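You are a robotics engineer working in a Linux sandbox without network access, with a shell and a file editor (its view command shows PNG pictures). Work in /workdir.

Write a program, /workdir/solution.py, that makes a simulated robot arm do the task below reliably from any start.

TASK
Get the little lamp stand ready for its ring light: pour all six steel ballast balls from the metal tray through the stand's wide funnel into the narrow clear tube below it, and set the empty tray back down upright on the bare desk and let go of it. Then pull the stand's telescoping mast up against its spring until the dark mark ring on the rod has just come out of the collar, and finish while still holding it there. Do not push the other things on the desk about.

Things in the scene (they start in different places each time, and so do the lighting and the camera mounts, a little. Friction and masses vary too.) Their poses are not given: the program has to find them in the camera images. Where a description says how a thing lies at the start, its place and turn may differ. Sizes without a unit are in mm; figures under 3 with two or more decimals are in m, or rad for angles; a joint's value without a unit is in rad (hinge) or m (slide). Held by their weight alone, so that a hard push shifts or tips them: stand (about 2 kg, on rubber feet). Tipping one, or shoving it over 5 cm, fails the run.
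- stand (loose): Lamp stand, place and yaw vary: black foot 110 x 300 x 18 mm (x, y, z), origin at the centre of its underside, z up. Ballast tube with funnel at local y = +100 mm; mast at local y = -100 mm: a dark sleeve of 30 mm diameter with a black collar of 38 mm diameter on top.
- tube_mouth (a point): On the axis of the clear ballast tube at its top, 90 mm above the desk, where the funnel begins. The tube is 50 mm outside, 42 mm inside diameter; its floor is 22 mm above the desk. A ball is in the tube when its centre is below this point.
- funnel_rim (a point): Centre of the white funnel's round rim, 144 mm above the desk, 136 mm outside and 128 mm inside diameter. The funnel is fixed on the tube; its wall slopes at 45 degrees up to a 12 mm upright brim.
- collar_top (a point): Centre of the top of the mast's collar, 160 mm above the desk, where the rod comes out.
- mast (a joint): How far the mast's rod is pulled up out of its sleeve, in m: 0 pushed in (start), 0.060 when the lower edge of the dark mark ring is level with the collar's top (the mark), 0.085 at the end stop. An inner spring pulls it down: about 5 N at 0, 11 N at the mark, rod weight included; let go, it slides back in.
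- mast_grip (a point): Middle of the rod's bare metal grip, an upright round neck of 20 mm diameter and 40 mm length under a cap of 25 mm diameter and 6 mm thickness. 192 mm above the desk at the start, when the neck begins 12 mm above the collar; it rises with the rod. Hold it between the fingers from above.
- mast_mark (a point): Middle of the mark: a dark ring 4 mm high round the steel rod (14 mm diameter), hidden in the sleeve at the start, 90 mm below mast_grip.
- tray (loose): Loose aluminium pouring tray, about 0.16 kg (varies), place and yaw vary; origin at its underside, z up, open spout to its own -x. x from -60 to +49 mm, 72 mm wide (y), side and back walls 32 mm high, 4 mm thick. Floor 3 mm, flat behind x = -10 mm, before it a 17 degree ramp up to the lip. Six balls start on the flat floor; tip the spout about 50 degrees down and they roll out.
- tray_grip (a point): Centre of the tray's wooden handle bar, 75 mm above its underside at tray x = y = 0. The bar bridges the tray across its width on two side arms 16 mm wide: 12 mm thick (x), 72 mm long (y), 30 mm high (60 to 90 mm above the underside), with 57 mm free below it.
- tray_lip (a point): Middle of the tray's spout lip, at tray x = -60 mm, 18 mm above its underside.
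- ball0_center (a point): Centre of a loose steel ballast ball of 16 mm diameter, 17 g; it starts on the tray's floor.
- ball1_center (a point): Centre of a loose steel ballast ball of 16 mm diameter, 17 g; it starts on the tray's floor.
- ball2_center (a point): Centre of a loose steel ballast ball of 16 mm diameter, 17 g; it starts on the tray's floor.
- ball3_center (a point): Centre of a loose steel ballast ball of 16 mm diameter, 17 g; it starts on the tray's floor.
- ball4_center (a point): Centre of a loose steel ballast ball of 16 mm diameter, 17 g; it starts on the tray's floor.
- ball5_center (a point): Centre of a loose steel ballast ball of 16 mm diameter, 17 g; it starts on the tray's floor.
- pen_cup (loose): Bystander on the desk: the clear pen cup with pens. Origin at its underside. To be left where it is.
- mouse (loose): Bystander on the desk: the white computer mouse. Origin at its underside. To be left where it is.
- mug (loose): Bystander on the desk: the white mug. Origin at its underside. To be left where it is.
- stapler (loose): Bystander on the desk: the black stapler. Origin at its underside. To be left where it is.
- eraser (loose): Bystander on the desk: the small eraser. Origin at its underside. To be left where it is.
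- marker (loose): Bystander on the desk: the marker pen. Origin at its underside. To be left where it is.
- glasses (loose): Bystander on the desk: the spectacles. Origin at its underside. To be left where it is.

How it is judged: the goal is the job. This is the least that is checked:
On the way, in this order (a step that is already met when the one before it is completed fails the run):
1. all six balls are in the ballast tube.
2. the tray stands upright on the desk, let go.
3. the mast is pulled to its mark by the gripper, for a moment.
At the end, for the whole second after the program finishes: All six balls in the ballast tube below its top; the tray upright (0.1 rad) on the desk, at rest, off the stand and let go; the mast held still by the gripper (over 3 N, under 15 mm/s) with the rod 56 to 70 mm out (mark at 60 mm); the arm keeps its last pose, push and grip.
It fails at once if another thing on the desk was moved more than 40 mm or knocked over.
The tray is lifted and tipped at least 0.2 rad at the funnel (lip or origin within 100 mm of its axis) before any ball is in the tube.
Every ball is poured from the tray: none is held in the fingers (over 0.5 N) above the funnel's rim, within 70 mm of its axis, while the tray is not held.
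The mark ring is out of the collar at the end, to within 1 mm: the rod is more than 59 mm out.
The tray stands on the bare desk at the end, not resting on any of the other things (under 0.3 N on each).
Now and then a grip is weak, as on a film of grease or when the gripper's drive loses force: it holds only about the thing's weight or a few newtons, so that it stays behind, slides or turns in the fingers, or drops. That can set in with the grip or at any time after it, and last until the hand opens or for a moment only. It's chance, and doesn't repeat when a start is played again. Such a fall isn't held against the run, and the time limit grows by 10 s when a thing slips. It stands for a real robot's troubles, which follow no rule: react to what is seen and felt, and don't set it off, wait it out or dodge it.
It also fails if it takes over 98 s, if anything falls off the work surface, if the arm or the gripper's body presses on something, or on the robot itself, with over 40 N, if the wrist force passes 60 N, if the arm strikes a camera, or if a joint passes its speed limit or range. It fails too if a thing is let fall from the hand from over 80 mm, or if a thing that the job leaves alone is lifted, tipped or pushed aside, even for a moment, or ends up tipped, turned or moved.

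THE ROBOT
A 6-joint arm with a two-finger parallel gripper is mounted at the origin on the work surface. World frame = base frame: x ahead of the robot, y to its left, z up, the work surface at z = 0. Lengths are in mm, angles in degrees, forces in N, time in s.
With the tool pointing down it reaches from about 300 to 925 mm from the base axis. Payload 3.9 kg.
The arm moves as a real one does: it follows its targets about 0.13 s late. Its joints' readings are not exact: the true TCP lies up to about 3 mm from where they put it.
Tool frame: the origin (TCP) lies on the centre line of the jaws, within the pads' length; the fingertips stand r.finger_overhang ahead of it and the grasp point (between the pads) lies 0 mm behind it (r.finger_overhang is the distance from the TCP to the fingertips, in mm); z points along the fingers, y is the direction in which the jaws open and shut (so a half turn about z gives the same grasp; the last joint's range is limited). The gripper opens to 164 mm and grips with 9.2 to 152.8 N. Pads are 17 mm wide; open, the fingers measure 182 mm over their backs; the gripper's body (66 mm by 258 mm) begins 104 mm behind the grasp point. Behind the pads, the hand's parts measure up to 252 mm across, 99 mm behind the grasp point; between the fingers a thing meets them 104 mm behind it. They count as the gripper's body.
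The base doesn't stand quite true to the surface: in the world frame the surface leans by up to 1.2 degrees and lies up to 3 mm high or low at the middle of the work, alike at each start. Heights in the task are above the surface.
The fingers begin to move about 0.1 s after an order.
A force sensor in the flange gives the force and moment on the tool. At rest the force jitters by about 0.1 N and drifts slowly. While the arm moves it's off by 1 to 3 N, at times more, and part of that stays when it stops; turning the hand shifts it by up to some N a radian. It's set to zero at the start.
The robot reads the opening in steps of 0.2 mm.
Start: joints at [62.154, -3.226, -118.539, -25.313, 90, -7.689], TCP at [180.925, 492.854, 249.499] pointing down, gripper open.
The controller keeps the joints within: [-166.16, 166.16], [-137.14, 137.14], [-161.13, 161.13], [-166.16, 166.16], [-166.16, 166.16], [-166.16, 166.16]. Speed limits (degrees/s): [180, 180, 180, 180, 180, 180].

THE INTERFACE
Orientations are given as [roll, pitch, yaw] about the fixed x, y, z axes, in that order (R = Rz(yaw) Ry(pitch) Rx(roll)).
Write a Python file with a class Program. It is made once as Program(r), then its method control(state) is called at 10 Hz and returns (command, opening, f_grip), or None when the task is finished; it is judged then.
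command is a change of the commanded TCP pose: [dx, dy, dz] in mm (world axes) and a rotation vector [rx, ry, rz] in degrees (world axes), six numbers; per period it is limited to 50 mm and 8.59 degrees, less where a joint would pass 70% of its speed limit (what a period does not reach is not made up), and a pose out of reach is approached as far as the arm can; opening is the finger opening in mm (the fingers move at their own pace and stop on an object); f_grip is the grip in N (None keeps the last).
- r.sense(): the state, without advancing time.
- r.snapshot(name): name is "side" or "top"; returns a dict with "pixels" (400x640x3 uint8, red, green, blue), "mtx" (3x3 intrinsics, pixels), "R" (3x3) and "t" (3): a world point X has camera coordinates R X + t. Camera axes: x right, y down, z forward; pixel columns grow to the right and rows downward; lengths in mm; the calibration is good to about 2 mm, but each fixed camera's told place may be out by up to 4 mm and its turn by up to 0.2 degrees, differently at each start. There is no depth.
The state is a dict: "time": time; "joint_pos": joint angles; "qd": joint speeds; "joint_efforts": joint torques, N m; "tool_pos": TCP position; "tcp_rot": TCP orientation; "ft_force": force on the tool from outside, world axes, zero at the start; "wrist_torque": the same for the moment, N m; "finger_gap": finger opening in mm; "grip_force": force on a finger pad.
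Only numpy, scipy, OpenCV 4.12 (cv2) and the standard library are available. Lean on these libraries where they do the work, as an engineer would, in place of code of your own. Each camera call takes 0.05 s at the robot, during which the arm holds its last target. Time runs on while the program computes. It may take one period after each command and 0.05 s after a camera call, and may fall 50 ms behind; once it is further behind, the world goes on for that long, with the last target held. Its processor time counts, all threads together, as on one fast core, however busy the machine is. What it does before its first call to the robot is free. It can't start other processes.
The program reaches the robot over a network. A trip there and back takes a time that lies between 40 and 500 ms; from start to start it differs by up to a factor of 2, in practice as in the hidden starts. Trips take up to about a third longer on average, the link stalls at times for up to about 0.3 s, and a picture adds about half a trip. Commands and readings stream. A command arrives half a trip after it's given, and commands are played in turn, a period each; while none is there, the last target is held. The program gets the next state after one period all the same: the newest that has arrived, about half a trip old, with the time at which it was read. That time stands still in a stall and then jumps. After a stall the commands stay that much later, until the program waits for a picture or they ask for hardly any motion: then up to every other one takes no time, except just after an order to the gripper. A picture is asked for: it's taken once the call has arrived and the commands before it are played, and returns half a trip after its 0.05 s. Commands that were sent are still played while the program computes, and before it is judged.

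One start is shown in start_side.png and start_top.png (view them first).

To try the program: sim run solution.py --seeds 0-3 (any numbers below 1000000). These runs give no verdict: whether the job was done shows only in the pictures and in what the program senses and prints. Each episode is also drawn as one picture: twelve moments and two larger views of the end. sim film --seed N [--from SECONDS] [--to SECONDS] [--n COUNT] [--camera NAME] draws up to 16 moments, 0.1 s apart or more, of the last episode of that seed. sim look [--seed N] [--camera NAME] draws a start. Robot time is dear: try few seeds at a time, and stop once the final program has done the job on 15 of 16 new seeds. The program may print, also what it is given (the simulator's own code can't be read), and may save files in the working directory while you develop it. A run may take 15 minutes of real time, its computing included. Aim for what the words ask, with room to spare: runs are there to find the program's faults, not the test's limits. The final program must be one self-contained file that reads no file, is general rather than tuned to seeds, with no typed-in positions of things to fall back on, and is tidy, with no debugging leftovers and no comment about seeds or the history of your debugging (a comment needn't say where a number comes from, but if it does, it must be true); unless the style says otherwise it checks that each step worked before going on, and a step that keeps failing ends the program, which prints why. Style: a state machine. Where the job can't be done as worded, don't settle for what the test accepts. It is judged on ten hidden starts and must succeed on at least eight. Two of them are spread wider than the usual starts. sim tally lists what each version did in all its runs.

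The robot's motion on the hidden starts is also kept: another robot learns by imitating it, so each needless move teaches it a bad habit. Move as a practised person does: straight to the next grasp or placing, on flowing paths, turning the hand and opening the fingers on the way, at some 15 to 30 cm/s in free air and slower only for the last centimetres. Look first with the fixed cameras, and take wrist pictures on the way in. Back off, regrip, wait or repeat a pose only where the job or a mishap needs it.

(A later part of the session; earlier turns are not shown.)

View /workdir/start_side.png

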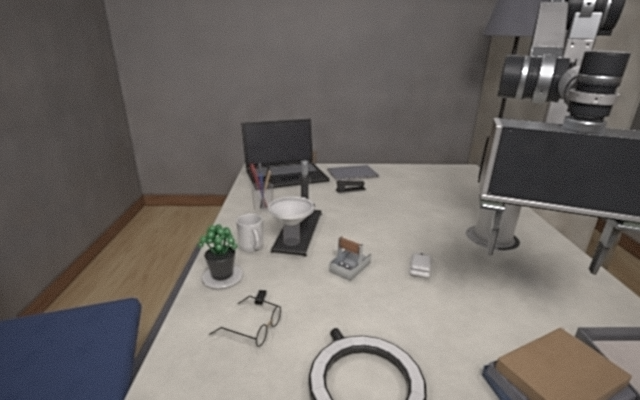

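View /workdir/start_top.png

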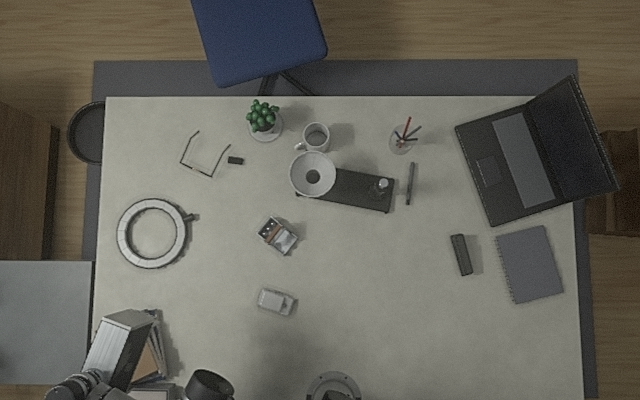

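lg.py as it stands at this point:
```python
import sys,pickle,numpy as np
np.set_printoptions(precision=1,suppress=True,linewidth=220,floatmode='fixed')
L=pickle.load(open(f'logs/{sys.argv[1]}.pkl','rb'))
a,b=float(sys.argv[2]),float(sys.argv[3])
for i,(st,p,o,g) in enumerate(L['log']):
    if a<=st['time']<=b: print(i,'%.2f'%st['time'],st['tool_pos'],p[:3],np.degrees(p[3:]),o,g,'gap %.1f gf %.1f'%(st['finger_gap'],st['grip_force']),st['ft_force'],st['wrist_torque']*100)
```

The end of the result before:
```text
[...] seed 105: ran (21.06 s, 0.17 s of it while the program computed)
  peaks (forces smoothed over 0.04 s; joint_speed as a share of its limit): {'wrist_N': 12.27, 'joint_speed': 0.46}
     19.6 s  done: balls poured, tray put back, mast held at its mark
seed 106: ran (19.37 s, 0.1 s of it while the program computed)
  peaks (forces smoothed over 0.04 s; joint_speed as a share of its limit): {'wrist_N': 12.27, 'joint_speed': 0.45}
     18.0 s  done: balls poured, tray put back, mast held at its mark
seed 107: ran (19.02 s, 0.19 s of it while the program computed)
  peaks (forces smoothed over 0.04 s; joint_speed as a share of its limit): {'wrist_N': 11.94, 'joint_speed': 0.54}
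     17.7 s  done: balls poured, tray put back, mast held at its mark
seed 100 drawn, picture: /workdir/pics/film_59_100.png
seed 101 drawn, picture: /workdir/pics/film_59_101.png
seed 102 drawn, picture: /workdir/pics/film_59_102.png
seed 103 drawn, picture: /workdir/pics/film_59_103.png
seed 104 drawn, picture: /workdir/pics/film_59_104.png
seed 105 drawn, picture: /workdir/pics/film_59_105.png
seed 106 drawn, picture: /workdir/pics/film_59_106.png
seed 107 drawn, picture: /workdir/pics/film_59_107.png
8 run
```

```bash
cd /workdir; sim run solution.py --seeds 108-115 > r2full.txt; grep -v -E "s  (survey|reach_tray|grip_tray|carry|tip|put_back|reach_mast|inspect|pull_mast)$|printed|drawn" r2full.txt; grep -c " s  " r2full.txt
cat > ends.py <<'E'
import glob,cv2,numpy as np,sys
def get(s):
    im=cv2.imread(glob.glob(f'pics/film_*_{s}.png')[-1]); a=im[790:1070,130:470]; b=im[770:1050,760:1060]
    t=cv2.resize(np.hstack([a,b]),None,fx=1.5,fy=1.5,interpolation=cv2.INTER_CUBIC); cv2.putText(t,str(s),(5,25),0,.8,(0,255,255),2); return t
for k,a in enumerate((100,108)):
    cv2.imwrite(f'pics/e{k}.png',np.vstack([np.hstack([get(s),get(s+1)]) for s in range(a,a+8,2)]))
E
python3 ends.py; sim film --seed 104 --from 3.4 --to 6.4 --n 12 --camera side
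```

View /workdir/pics/e0.png

View /workdir/pics/e1.png

```text
seed 108: ran (22.7 s, 0.14 s of it while the program computed)
  peaks (forces smoothed over 0.04 s; joint_speed as a share of its limit): {'wrist_N': 11.95, 'joint_speed': 0.58}
      4.0 s  retrace
     21.3 s  done: balls poured, tray put back, mast held at its mark
seed 109: ran (16.67 s, 0.12 s of it while the program computed)
  peaks (forces smoothed over 0.04 s; joint_speed as a share of its limit): {'wrist_N': 8.43, 'joint_speed': 0.4}
     15.3 s  stopped: the tray does not meet the desk
seed 110: ran (21.02 s, 0.11 s of it while the program computed)
  peaks (forces smoothed over 0.04 s; joint_speed as a share of its limit): {'wrist_N': 11.91, 'joint_speed': 0.58}
     19.6 s  done: balls poured, tray put back, mast held at its mark
seed 111: ran (22.96 s, 0.14 s of it while the program computed)
  peaks (forces smoothed over 0.04 s; joint_speed as a share of its limit): {'wrist_N': 12.2, 'joint_speed': 0.58}
      4.0 s  retrace
     21.6 s  done: balls poured, tray put back, mast held at its mark
seed 112: ran (20.72 s, 0.16 s of it while the program computed)
  peaks (forces smoothed over 0.04 s; joint_speed as a share of its limit): {'wrist_N': 12.43, 'joint_speed': 0.45}
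      3.8 s  retrace
     19.3 s  done: balls poured, tray put back, mast held at its mark
seed 113: ran (21.68 s, 0.15 s of it while the program computed)
  peaks (forces smoothed over 0.04 s; joint_speed as a share of its limit): {'wrist_N': 12.54, 'joint_speed': 0.4}
     20.3 s  done: balls poured, tray put back, mast held at its mark
seed 114: ran (20.9 s, 0.14 s of it while the program computed)
  peaks (forces smoothed over 0.04 s; joint_speed as a share of its limit): {'wrist_N': 12.36, 'joint_speed': 0.45}
     19.5 s  done: balls poured, tray put back, mast held at its mark
seed 115: ran (20.01 s, 0.13 s of it while the program computed)
  peaks (forces smoothed over 0.04 s; joint_speed as a share of its limit): {'wrist_N': 12.11, 'joint_speed': 0.44}
     18.6 s  done: balls poured, tray put back, mast held at its mark
8 run
86
picture: /workdir/pics/part_2_104.png
```

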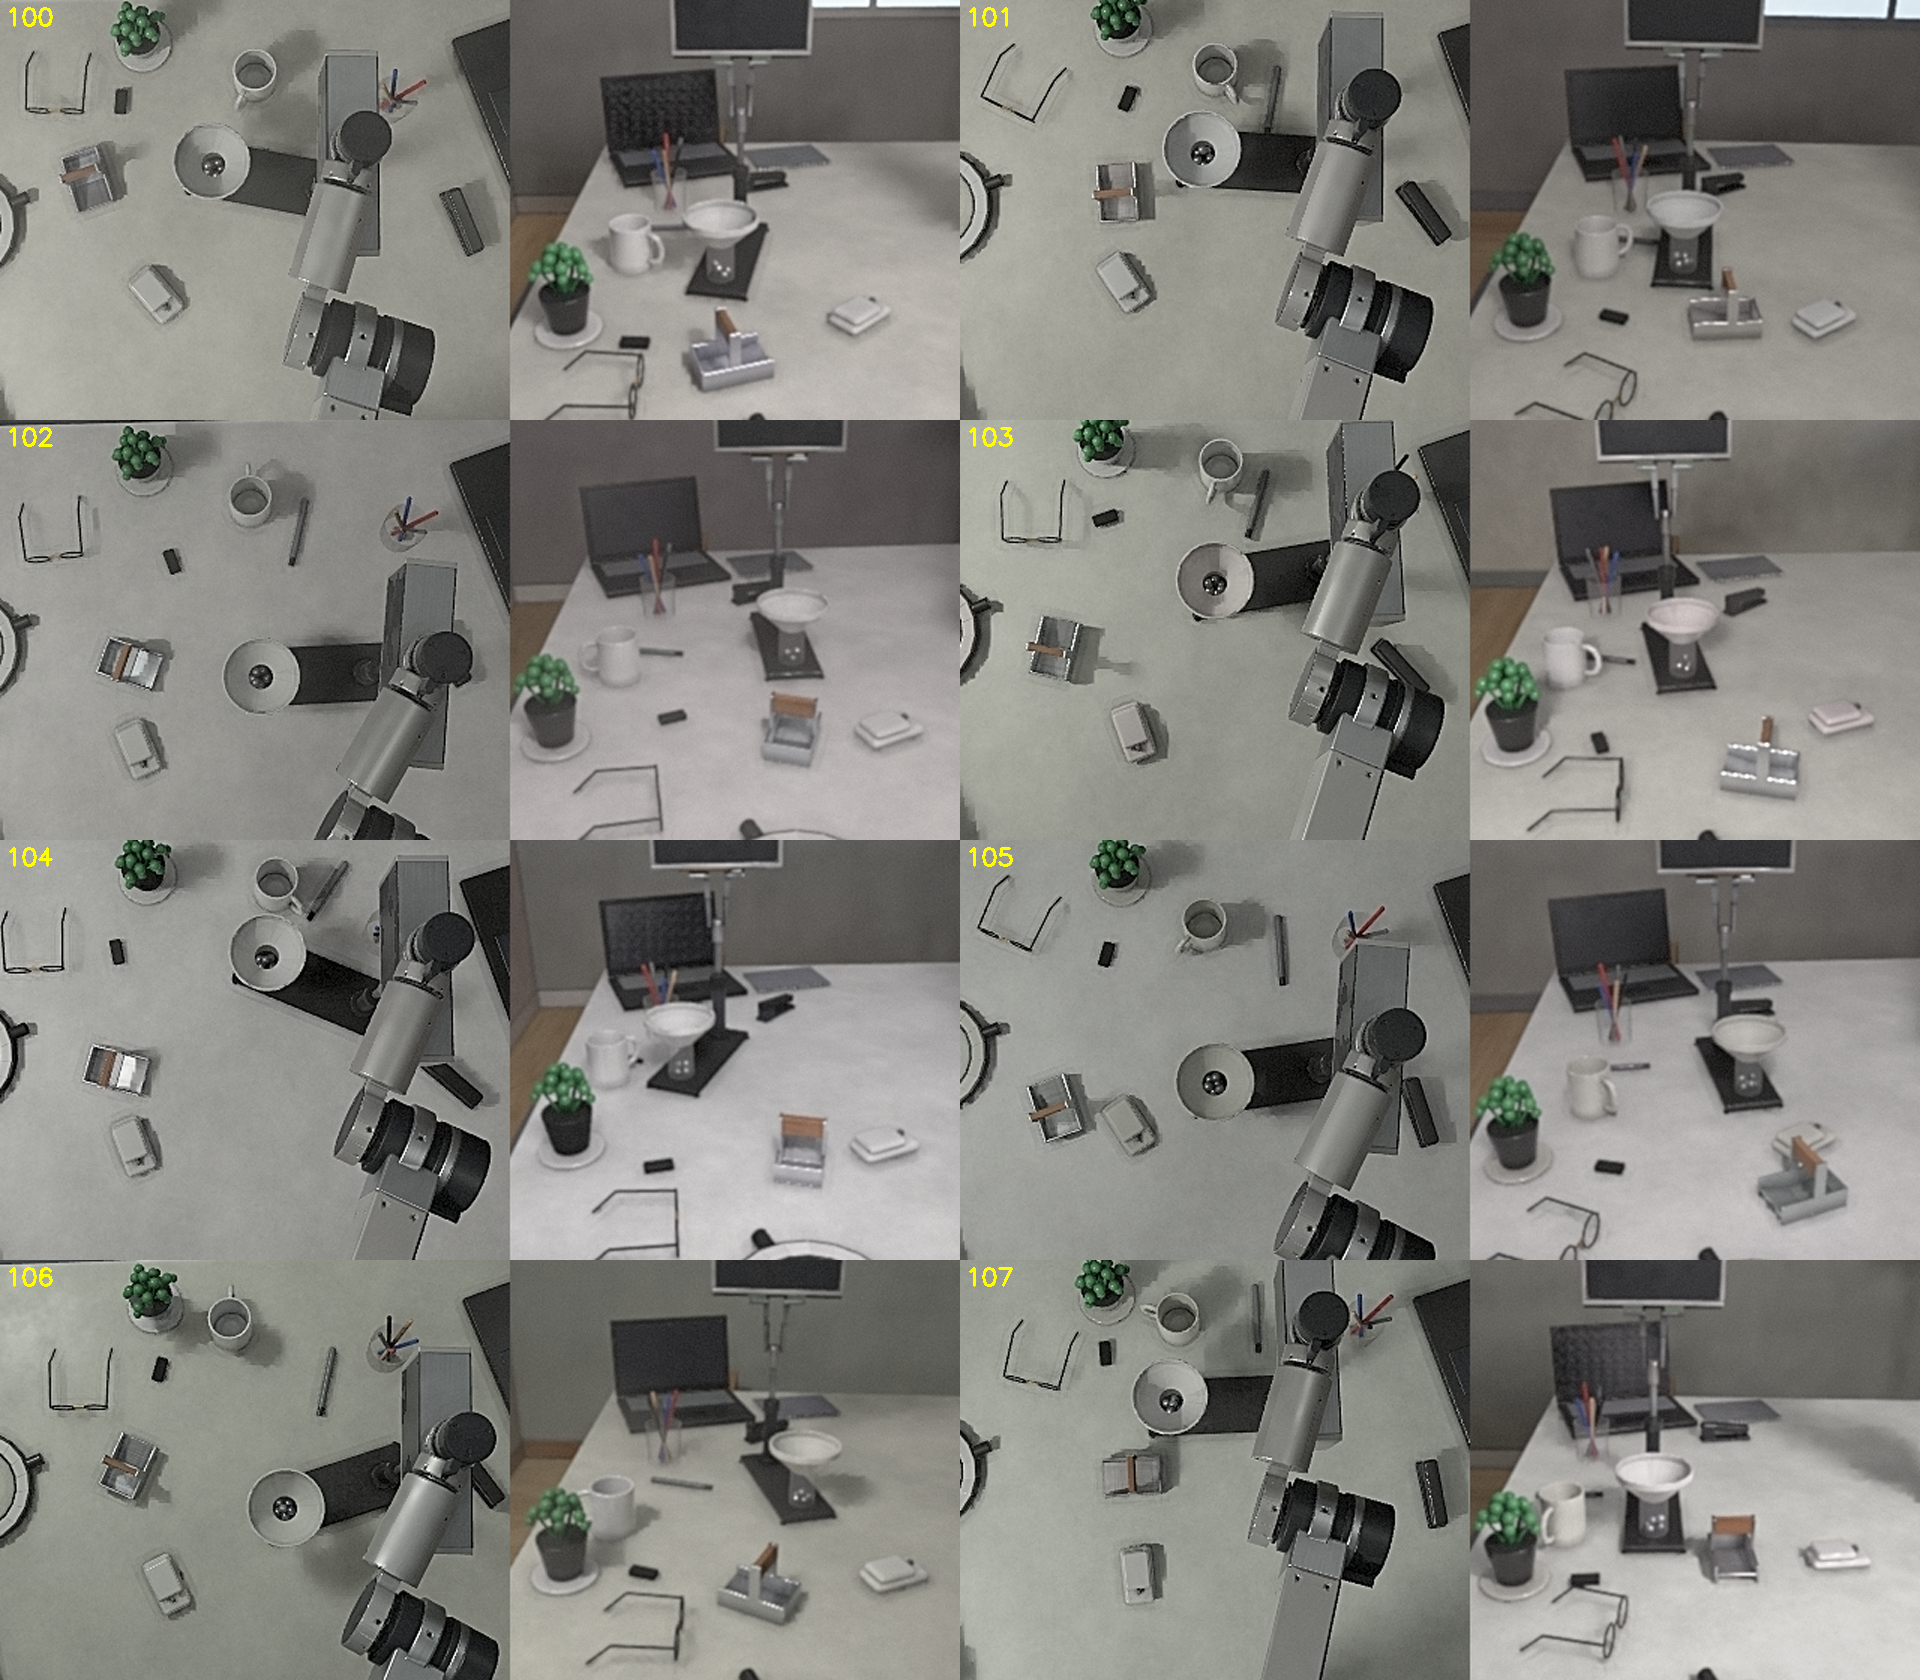

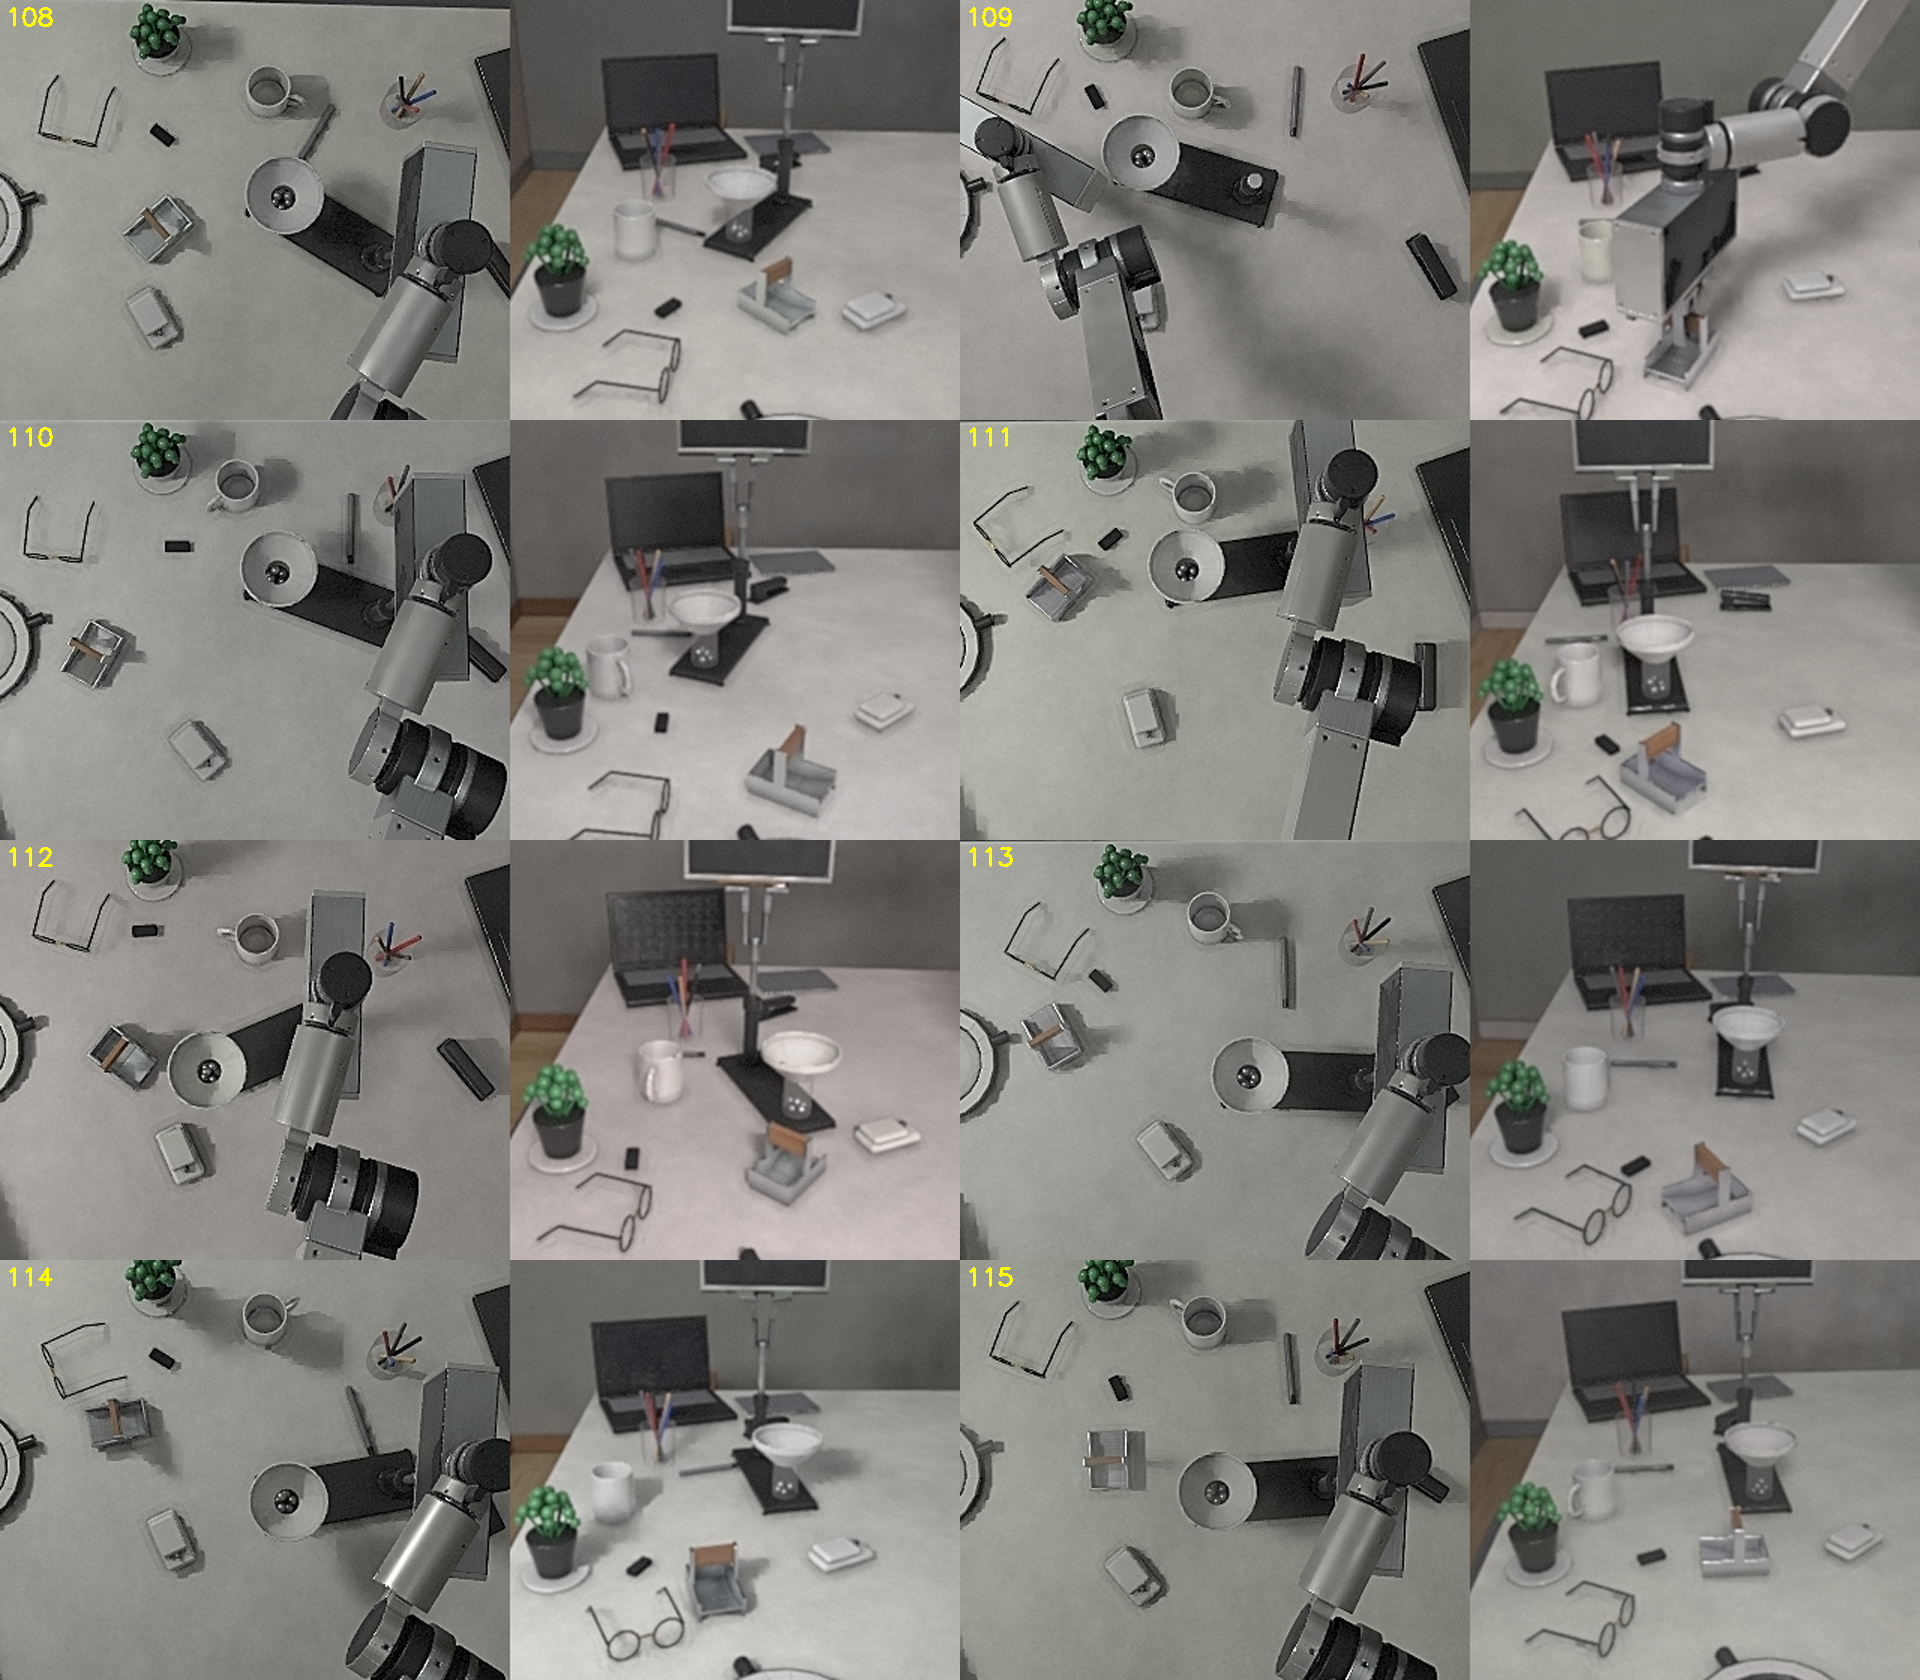

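```bash
cd /workdir; grep -B2 -A2 retrace r2full.txt; sim run dev.py --seeds 111-112 | grep -E "ID|retrace|done|stopped|peaks"; sim run dev.py --seeds 108-109 | grep -E "ID|retrace|done|stopped|peaks"; for f in logs/e_*; do echo $f; python3 lg.py $(basename $f .pkl) 3.0 4.5 | cut -c1-125 | cut -d']' -f1,4-; done
```

View /workdir/pics/part_2_104.png

```text
      3.2 s  grip_tray
      3.7 s  carry
      4.0 s  retrace
      5.7 s  grip_tray
      6.3 s  carry
--
      3.3 s  grip_tray
      3.8 s  carry
      4.0 s  retrace
      5.7 s  grip_tray
      6.3 s  carry
--
      3.0 s  grip_tray
      3.5 s  carry
      3.8 s  retrace
      5.3 s  grip_tray
      6.0 s  carry
  peaks (forces smoothed over 0.04 s; joint_speed as a share of its limit): {'wrist_N': 12.22, 'joint_speed': 0.58}
    ID e_10867
     19.1 s  done: balls poured, tray put back, mast held at its mark
  peaks (forces smoothed over 0.04 s; joint_speed as a share of its limit): {'wrist_N': 12.4, 'joint_speed': 0.45}
    ID e_10868
     16.9 s  done: balls poured, tray put back, mast held at its mark
  peaks (forces smoothed over 0.04 s; joint_speed as a share of its limit): {'wrist_N': 11.95, 'joint_speed': 0.58}
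    ID e_12555
     18.8 s  done: balls poured, tray put back, mast held at its mark
  peaks (forces smoothed over 0.04 s; joint_speed as a share of its limit): {'wrist_N': 11.93, 'joint_speed': 0.4}
    ID e_12556
     18.4 s  done: balls poured, tray put back, mast held at its mark
logs/e_10867.pkl
26 3.09 [618.8 309.9  90.4] 46.0 45.0 gap 46.0 gf 0.0 [ 0.3 -0.9 -0.6] [-1.1 -3.0  0.2]
27 3.19 [618.7 309.9  82.3] 46.0 45.0 gap 46.0 gf 0.0 [-0.4 -0.4  0.1] [-0.7 -2.9 -0.9]
28 3.29 [618.8 309.8  77.4] 0.0 45.0 gap 46.0 gf 0.0 [-0.4 -1.3 -0.3] [-0.9 -3.4  0.0]
29 3.39 [618.8 309.7  75.1] 0.0 45.0 gap 46.0 gf 0.0 [-0.3 -0.7  0.4] [-1.6 -3.1  0.3]
30 3.48 [618.9 309.7  74.3] 0.0 45.0 gap 46.0 gf 0.0 [-0.2 -0.8  0.8] [-2.3 -4.2 -0.5]
31 3.59 [618.8 309.9  74.1] 0.0 45.0 gap 35.6 gf 0.0 [-0.2 -0.8  0.9] [-0.4 -2.8  0.3]
32 3.69 [618.6 310.0  74.0] 0.0 45.0 gap 21.3 gf 1.0 [-2.8  2.7  1.1] [73.3 56.9 -0.6]
33 3.79 [618.6 310.1  74.0] 0.0 45.0 gap 11.7 gf 45.0 [-0.5 -1.5  1.3] [-7.6  9.2 -0.1]
34 3.89 [618.6 310.1  73.9] 0.0 45.0 gap 11.7 gf 45.0 [-0.6 -1.6  2.1] [-11.5  18.6  -0.2]
35 3.99 [618.6 310.1  74.0] 0.0 45.0 gap 11.7 gf 45.0 [-0.5 -1.7  1.9] [-13.9  14.7  -0.7]
36 4.09 [618.6 310.1  73.9] 0.0 45.0 gap 11.7 gf 45.0 [ 0.1 -1.7  1.6] [-10.5  -1.9  -0.3]
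37 4.19 [617.9 309.9  74.0] 0.0 45.0 gap 11.7 gf 45.0 [-0.2 -1.1 -2.8] [ 5.4 -7.5 -0.4]
38 4.29 [616.8 309.5  76.5] 0.0 45.0 gap 11.7 gf 45.0 [-0.5 -0.9 -4.6] [-1.6  3.2 -0.6]
39 4.34 [617.0 309.6  80.2] 0.0 45.0 gap 11.7 gf 45.0 [-1.0 -1.8 -4.4] [ 1.9 -3.9 -0.9]
40 4.49 [618.0 309.9  99.3] 0.0 45.0 gap 11.7 gf 45.0 [-0.3 -0.7 -3.6] [ 2.9 -4.0 -0.3]
logs/e_10868.pkl
26 3.04 [489.1 275.0  76.3] 0.0 45.0 gap 46.0 gf 0.0 [-1.1 -2.5  0.4] [-5.3  0.1  7.1]
27 3.14 [489.1 275.0  75.5] 0.0 45.0 gap 46.0 gf 0.0 [-0.4 -2.0  0.5] [-4.4  0.4  7.2]
28 3.24 [489.1 274.9  75.3] 0.0 45.0 gap 44.9 gf 0.0 [-0.3 -1.6  0.8] [-4.9 -1.0  5.7]
29 3.33 [489.1 274.9  75.2] 0.0 45.0 gap 34.5 gf 0.0 [-0.4 -1.8  0.5] [-4.7 -0.6  6.7]
30 3.44 [489.1 274.9  75.1] 0.0 45.0 gap 18.9 gf 0.0 [-0.5 -2.1  0.7] [-5.9 -2.5  6.5]
31 3.54 [489.1 274.8  75.1] 0.0 45.0 gap 11.7 gf 44.8 [-1.2 -1.8  1.6] [ 3.6 10.5  8.2]
32 3.64 [489.0 274.8  75.1] 0.0 45.0 gap 11.7 gf 44.8 [-0.7 -2.3  1.7] [-8.5  1.5  6.3]
33 3.74 [489.1 274.9  75.1] 0.0 45.0 gap 11.7 gf 44.8 [-0.4 -2.3  1.3] [-9.9 -9.0  5.0]
34 3.84 [489.0 274.9  75.1] 0.0 45.0 gap 11.7 gf 44.8 [ 0.2 -1.8  0.8] [ -4.2 -20.0   4.4]
35 3.93 [488.1 274.6  75.4] 0.0 45.0 gap 11.7 gf 44.8 [-0.5 -1.7 -2.6] [-5.3 -0.3  7.2]
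36 4.04 [487.5 274.4  79.6] 0.0 45.0 gap 11.7 gf 44.8 [-0.5 -1.9 -4.3] [-5.6 -0.5  6.2]
37 4.14 [488.1 274.6  89.0] 0.0 45.0 gap 11.7 gf 44.8 [-0.4 -2.0 -3.5] [-4.0 -3.8  6.9]
38 4.24 [488.4 274.8 103.3] 0.0 45.0 gap 11.7 gf 44.8 [-0.3 -1.9 -3.6] [-5.1 -3.1  6.2]
39 4.33 [488.8 274.9 120.3] 0.0 45.0 gap 11.7 gf 44.8 [-0.2 -2.7 -3.2] [-4.4 -4.0  6.5]
40 4.44 [489.1 274.9 143.6] 0.0 45.0 gap 11.7 gf 44.8 [-0.3 -0.9 -2.6] [-2.9 -2.8  6.8]
logs/e_12555.pkl
25 3.03 [505.3 206.8  87.6] 46.0 45.0 gap 46.0 gf 0.0 [ 0.6 -1.0 -0.9] [-3.9 -3.7 -0.7]
26 3.13 [505.3 206.8  81.0] 46.0 45.0 gap 46.0 gf 0.0 [ 1.2 -1.1 -0.1] [-4.3 -5.2  1.0]
27 3.23 [505.3 206.7  77.1] 0.0 45.0 gap 46.0 gf 0.0 [ 0.5 -1.3  0.1] [-3.5 -5.3  0.3]
28 3.33 [505.3 206.6  75.4] 0.0 45.0 gap 46.0 gf 0.0 [ 0.9 -0.9 -0.1] [-3.6 -4.5  0.4]
29 3.43 [505.4 206.6  75.0] 0.0 45.0 gap 45.8 gf 0.0 [ 0.7 -0.7  0.1] [-4.2 -4.7  1.4]
30 3.53 [505.3 206.6  74.8] 0.0 45.0 gap 35.6 gf 0.0 [ 0.7 -0.8  0.3] [-3.7 -4.0  0.3]
31 3.63 [505.3 206.7  74.7] 0.0 45.0 gap 21.3 gf 0.0 [ 1.1 -0.5  0.2] [-3.2 -5.1  0.5]
32 3.73 [505.2 206.8  74.6] 0.0 45.0 gap 11.7 gf 44.9 [ 1.3 -0.9  1.0] [-13.1   4.1   2.4]
33 3.83 [505.2 206.8  74.6] 0.0 45.0 gap 11.7 gf 44.9 [ 1.1 -1.3  1.4] [-16.0   2.0   1.0]
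34 3.93 [505.2 206.8  74.6] 0.0 45.0 gap 11.7 gf 45.0 [ 1.5 -1.1  1.3] [-14.4  -7.7   0.9]
35 4.03 [505.2 206.8  74.6] 0.0 45.0 gap 11.7 gf 44.9 [ 1.7 -1.1  1.1] [-15.1  -9.0   2.3]
36 4.13 [504.2 206.6  74.8] 0.0 45.0 gap 11.7 gf 44.9 [ 1.3 -0.4 -3.3] [-0.9 -5.1  0.7]
37 4.23 [503.4 206.4  78.0] 0.0 45.0 gap 11.7 gf 44.9 [ 0.6 -1.1 -4.6] [-2.0 -1.4  1.9]
38 4.33 [504.1 206.6  86.6] 0.0 45.0 gap 11.7 gf 44.9 [ 1.3 -1.0 -4.5] [-0.0 -7.2 -0.7]
39 4.43 [504.4 206.7 100.0] 0.0 45.0 gap 11.7 gf 44.9 [ 0.4 -0.6 -4.3] [-1.0 -5.2  2.2]
logs/e_12556.pkl
25 3.00 [581.9 319.5  87.8] 46.0 45.0 gap 46.0 gf 0.0 [ 3.1  1.5 -0.8] [-1.9 -5.1 -3.2]
26 3.11 [581.9 319.4  80.4] 46.0 45.0 gap 46.0 gf 0.0 [2.7 1.3 0.2] [-1.1 -6.7 -2.0]
27 3.20 [581.9 319.3  76.9] 0.0 45.0 gap 46.0 gf 0.0 [2.8 1.2 0.5] [-1.1 -6.4 -3.0]
28 3.31 [582.0 319.3  75.1] 0.0 45.0 gap 46.0 gf 0.0 [2.6 1.2 0.7] [ 0.2 -6.7 -2.2]
29 3.41 [582.0 319.3  74.6] 0.0 45.0 gap 44.9 gf 0.0 [2.7 1.5 0.6] [-0.6 -7.5 -1.8]
30 3.51 [581.9 319.4  74.5] 0.0 45.0 gap 33.4 gf 0.0 [3.0 1.7 0.5] [-1.3 -6.3 -3.0]
31 3.60 [581.8 319.6  74.4] 0.0 45.0 gap 20.2 gf 0.2 [3.1 2.9 1.3] [ 19.7 -16.9  -2.0]
32 3.70 [581.8 319.6  74.4] 0.0 45.0 gap 11.7 gf 45.0 [2.9 1.1 1.1] [ -4.5 -11.4  -1.0]
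33 3.80 [581.8 319.7  74.4] 0.0 45.0 gap 11.7 gf 45.0 [2.9 1.1 1.4] [ -7.1 -13.6  -0.5]
34 3.91 [581.8 319.6  74.4] 0.0 45.0 gap 11.7 gf 45.0 [3.1 1.0 1.9] [-11.6 -12.9  -2.3]
35 4.00 [581.7 319.6  74.4] 0.0 45.0 gap 11.7 gf 45.0 [3.2 1.1 2.1] [ -9.4 -17.6  -2.0]
36 4.10 [581.0 319.4  74.6] 0.0 45.0 gap 11.7 gf 45.0 [ 2.9  1.3 -1.7] [  2.8 -14.8  -3.0]
37 4.21 [579.9 319.0  78.2] 0.0 45.0 gap 11.7 gf 45.0 [ 1.9  1.4 -3.9] [-2.0 -3.1 -0.1]
38 4.31 [580.6 319.2  87.9] 0.0 45.0 gap 11.7 gf 45.0 [ 3.4  1.0 -3.0] [-0.2 -6.9 -2.3]
39 4.41 [581.2 319.4 102.6] 0.0 45.0 gap 11.7 gf 45.0 [ 2.9  1.0 -3.5] [ 1.1 -6.9 -0.0]
```

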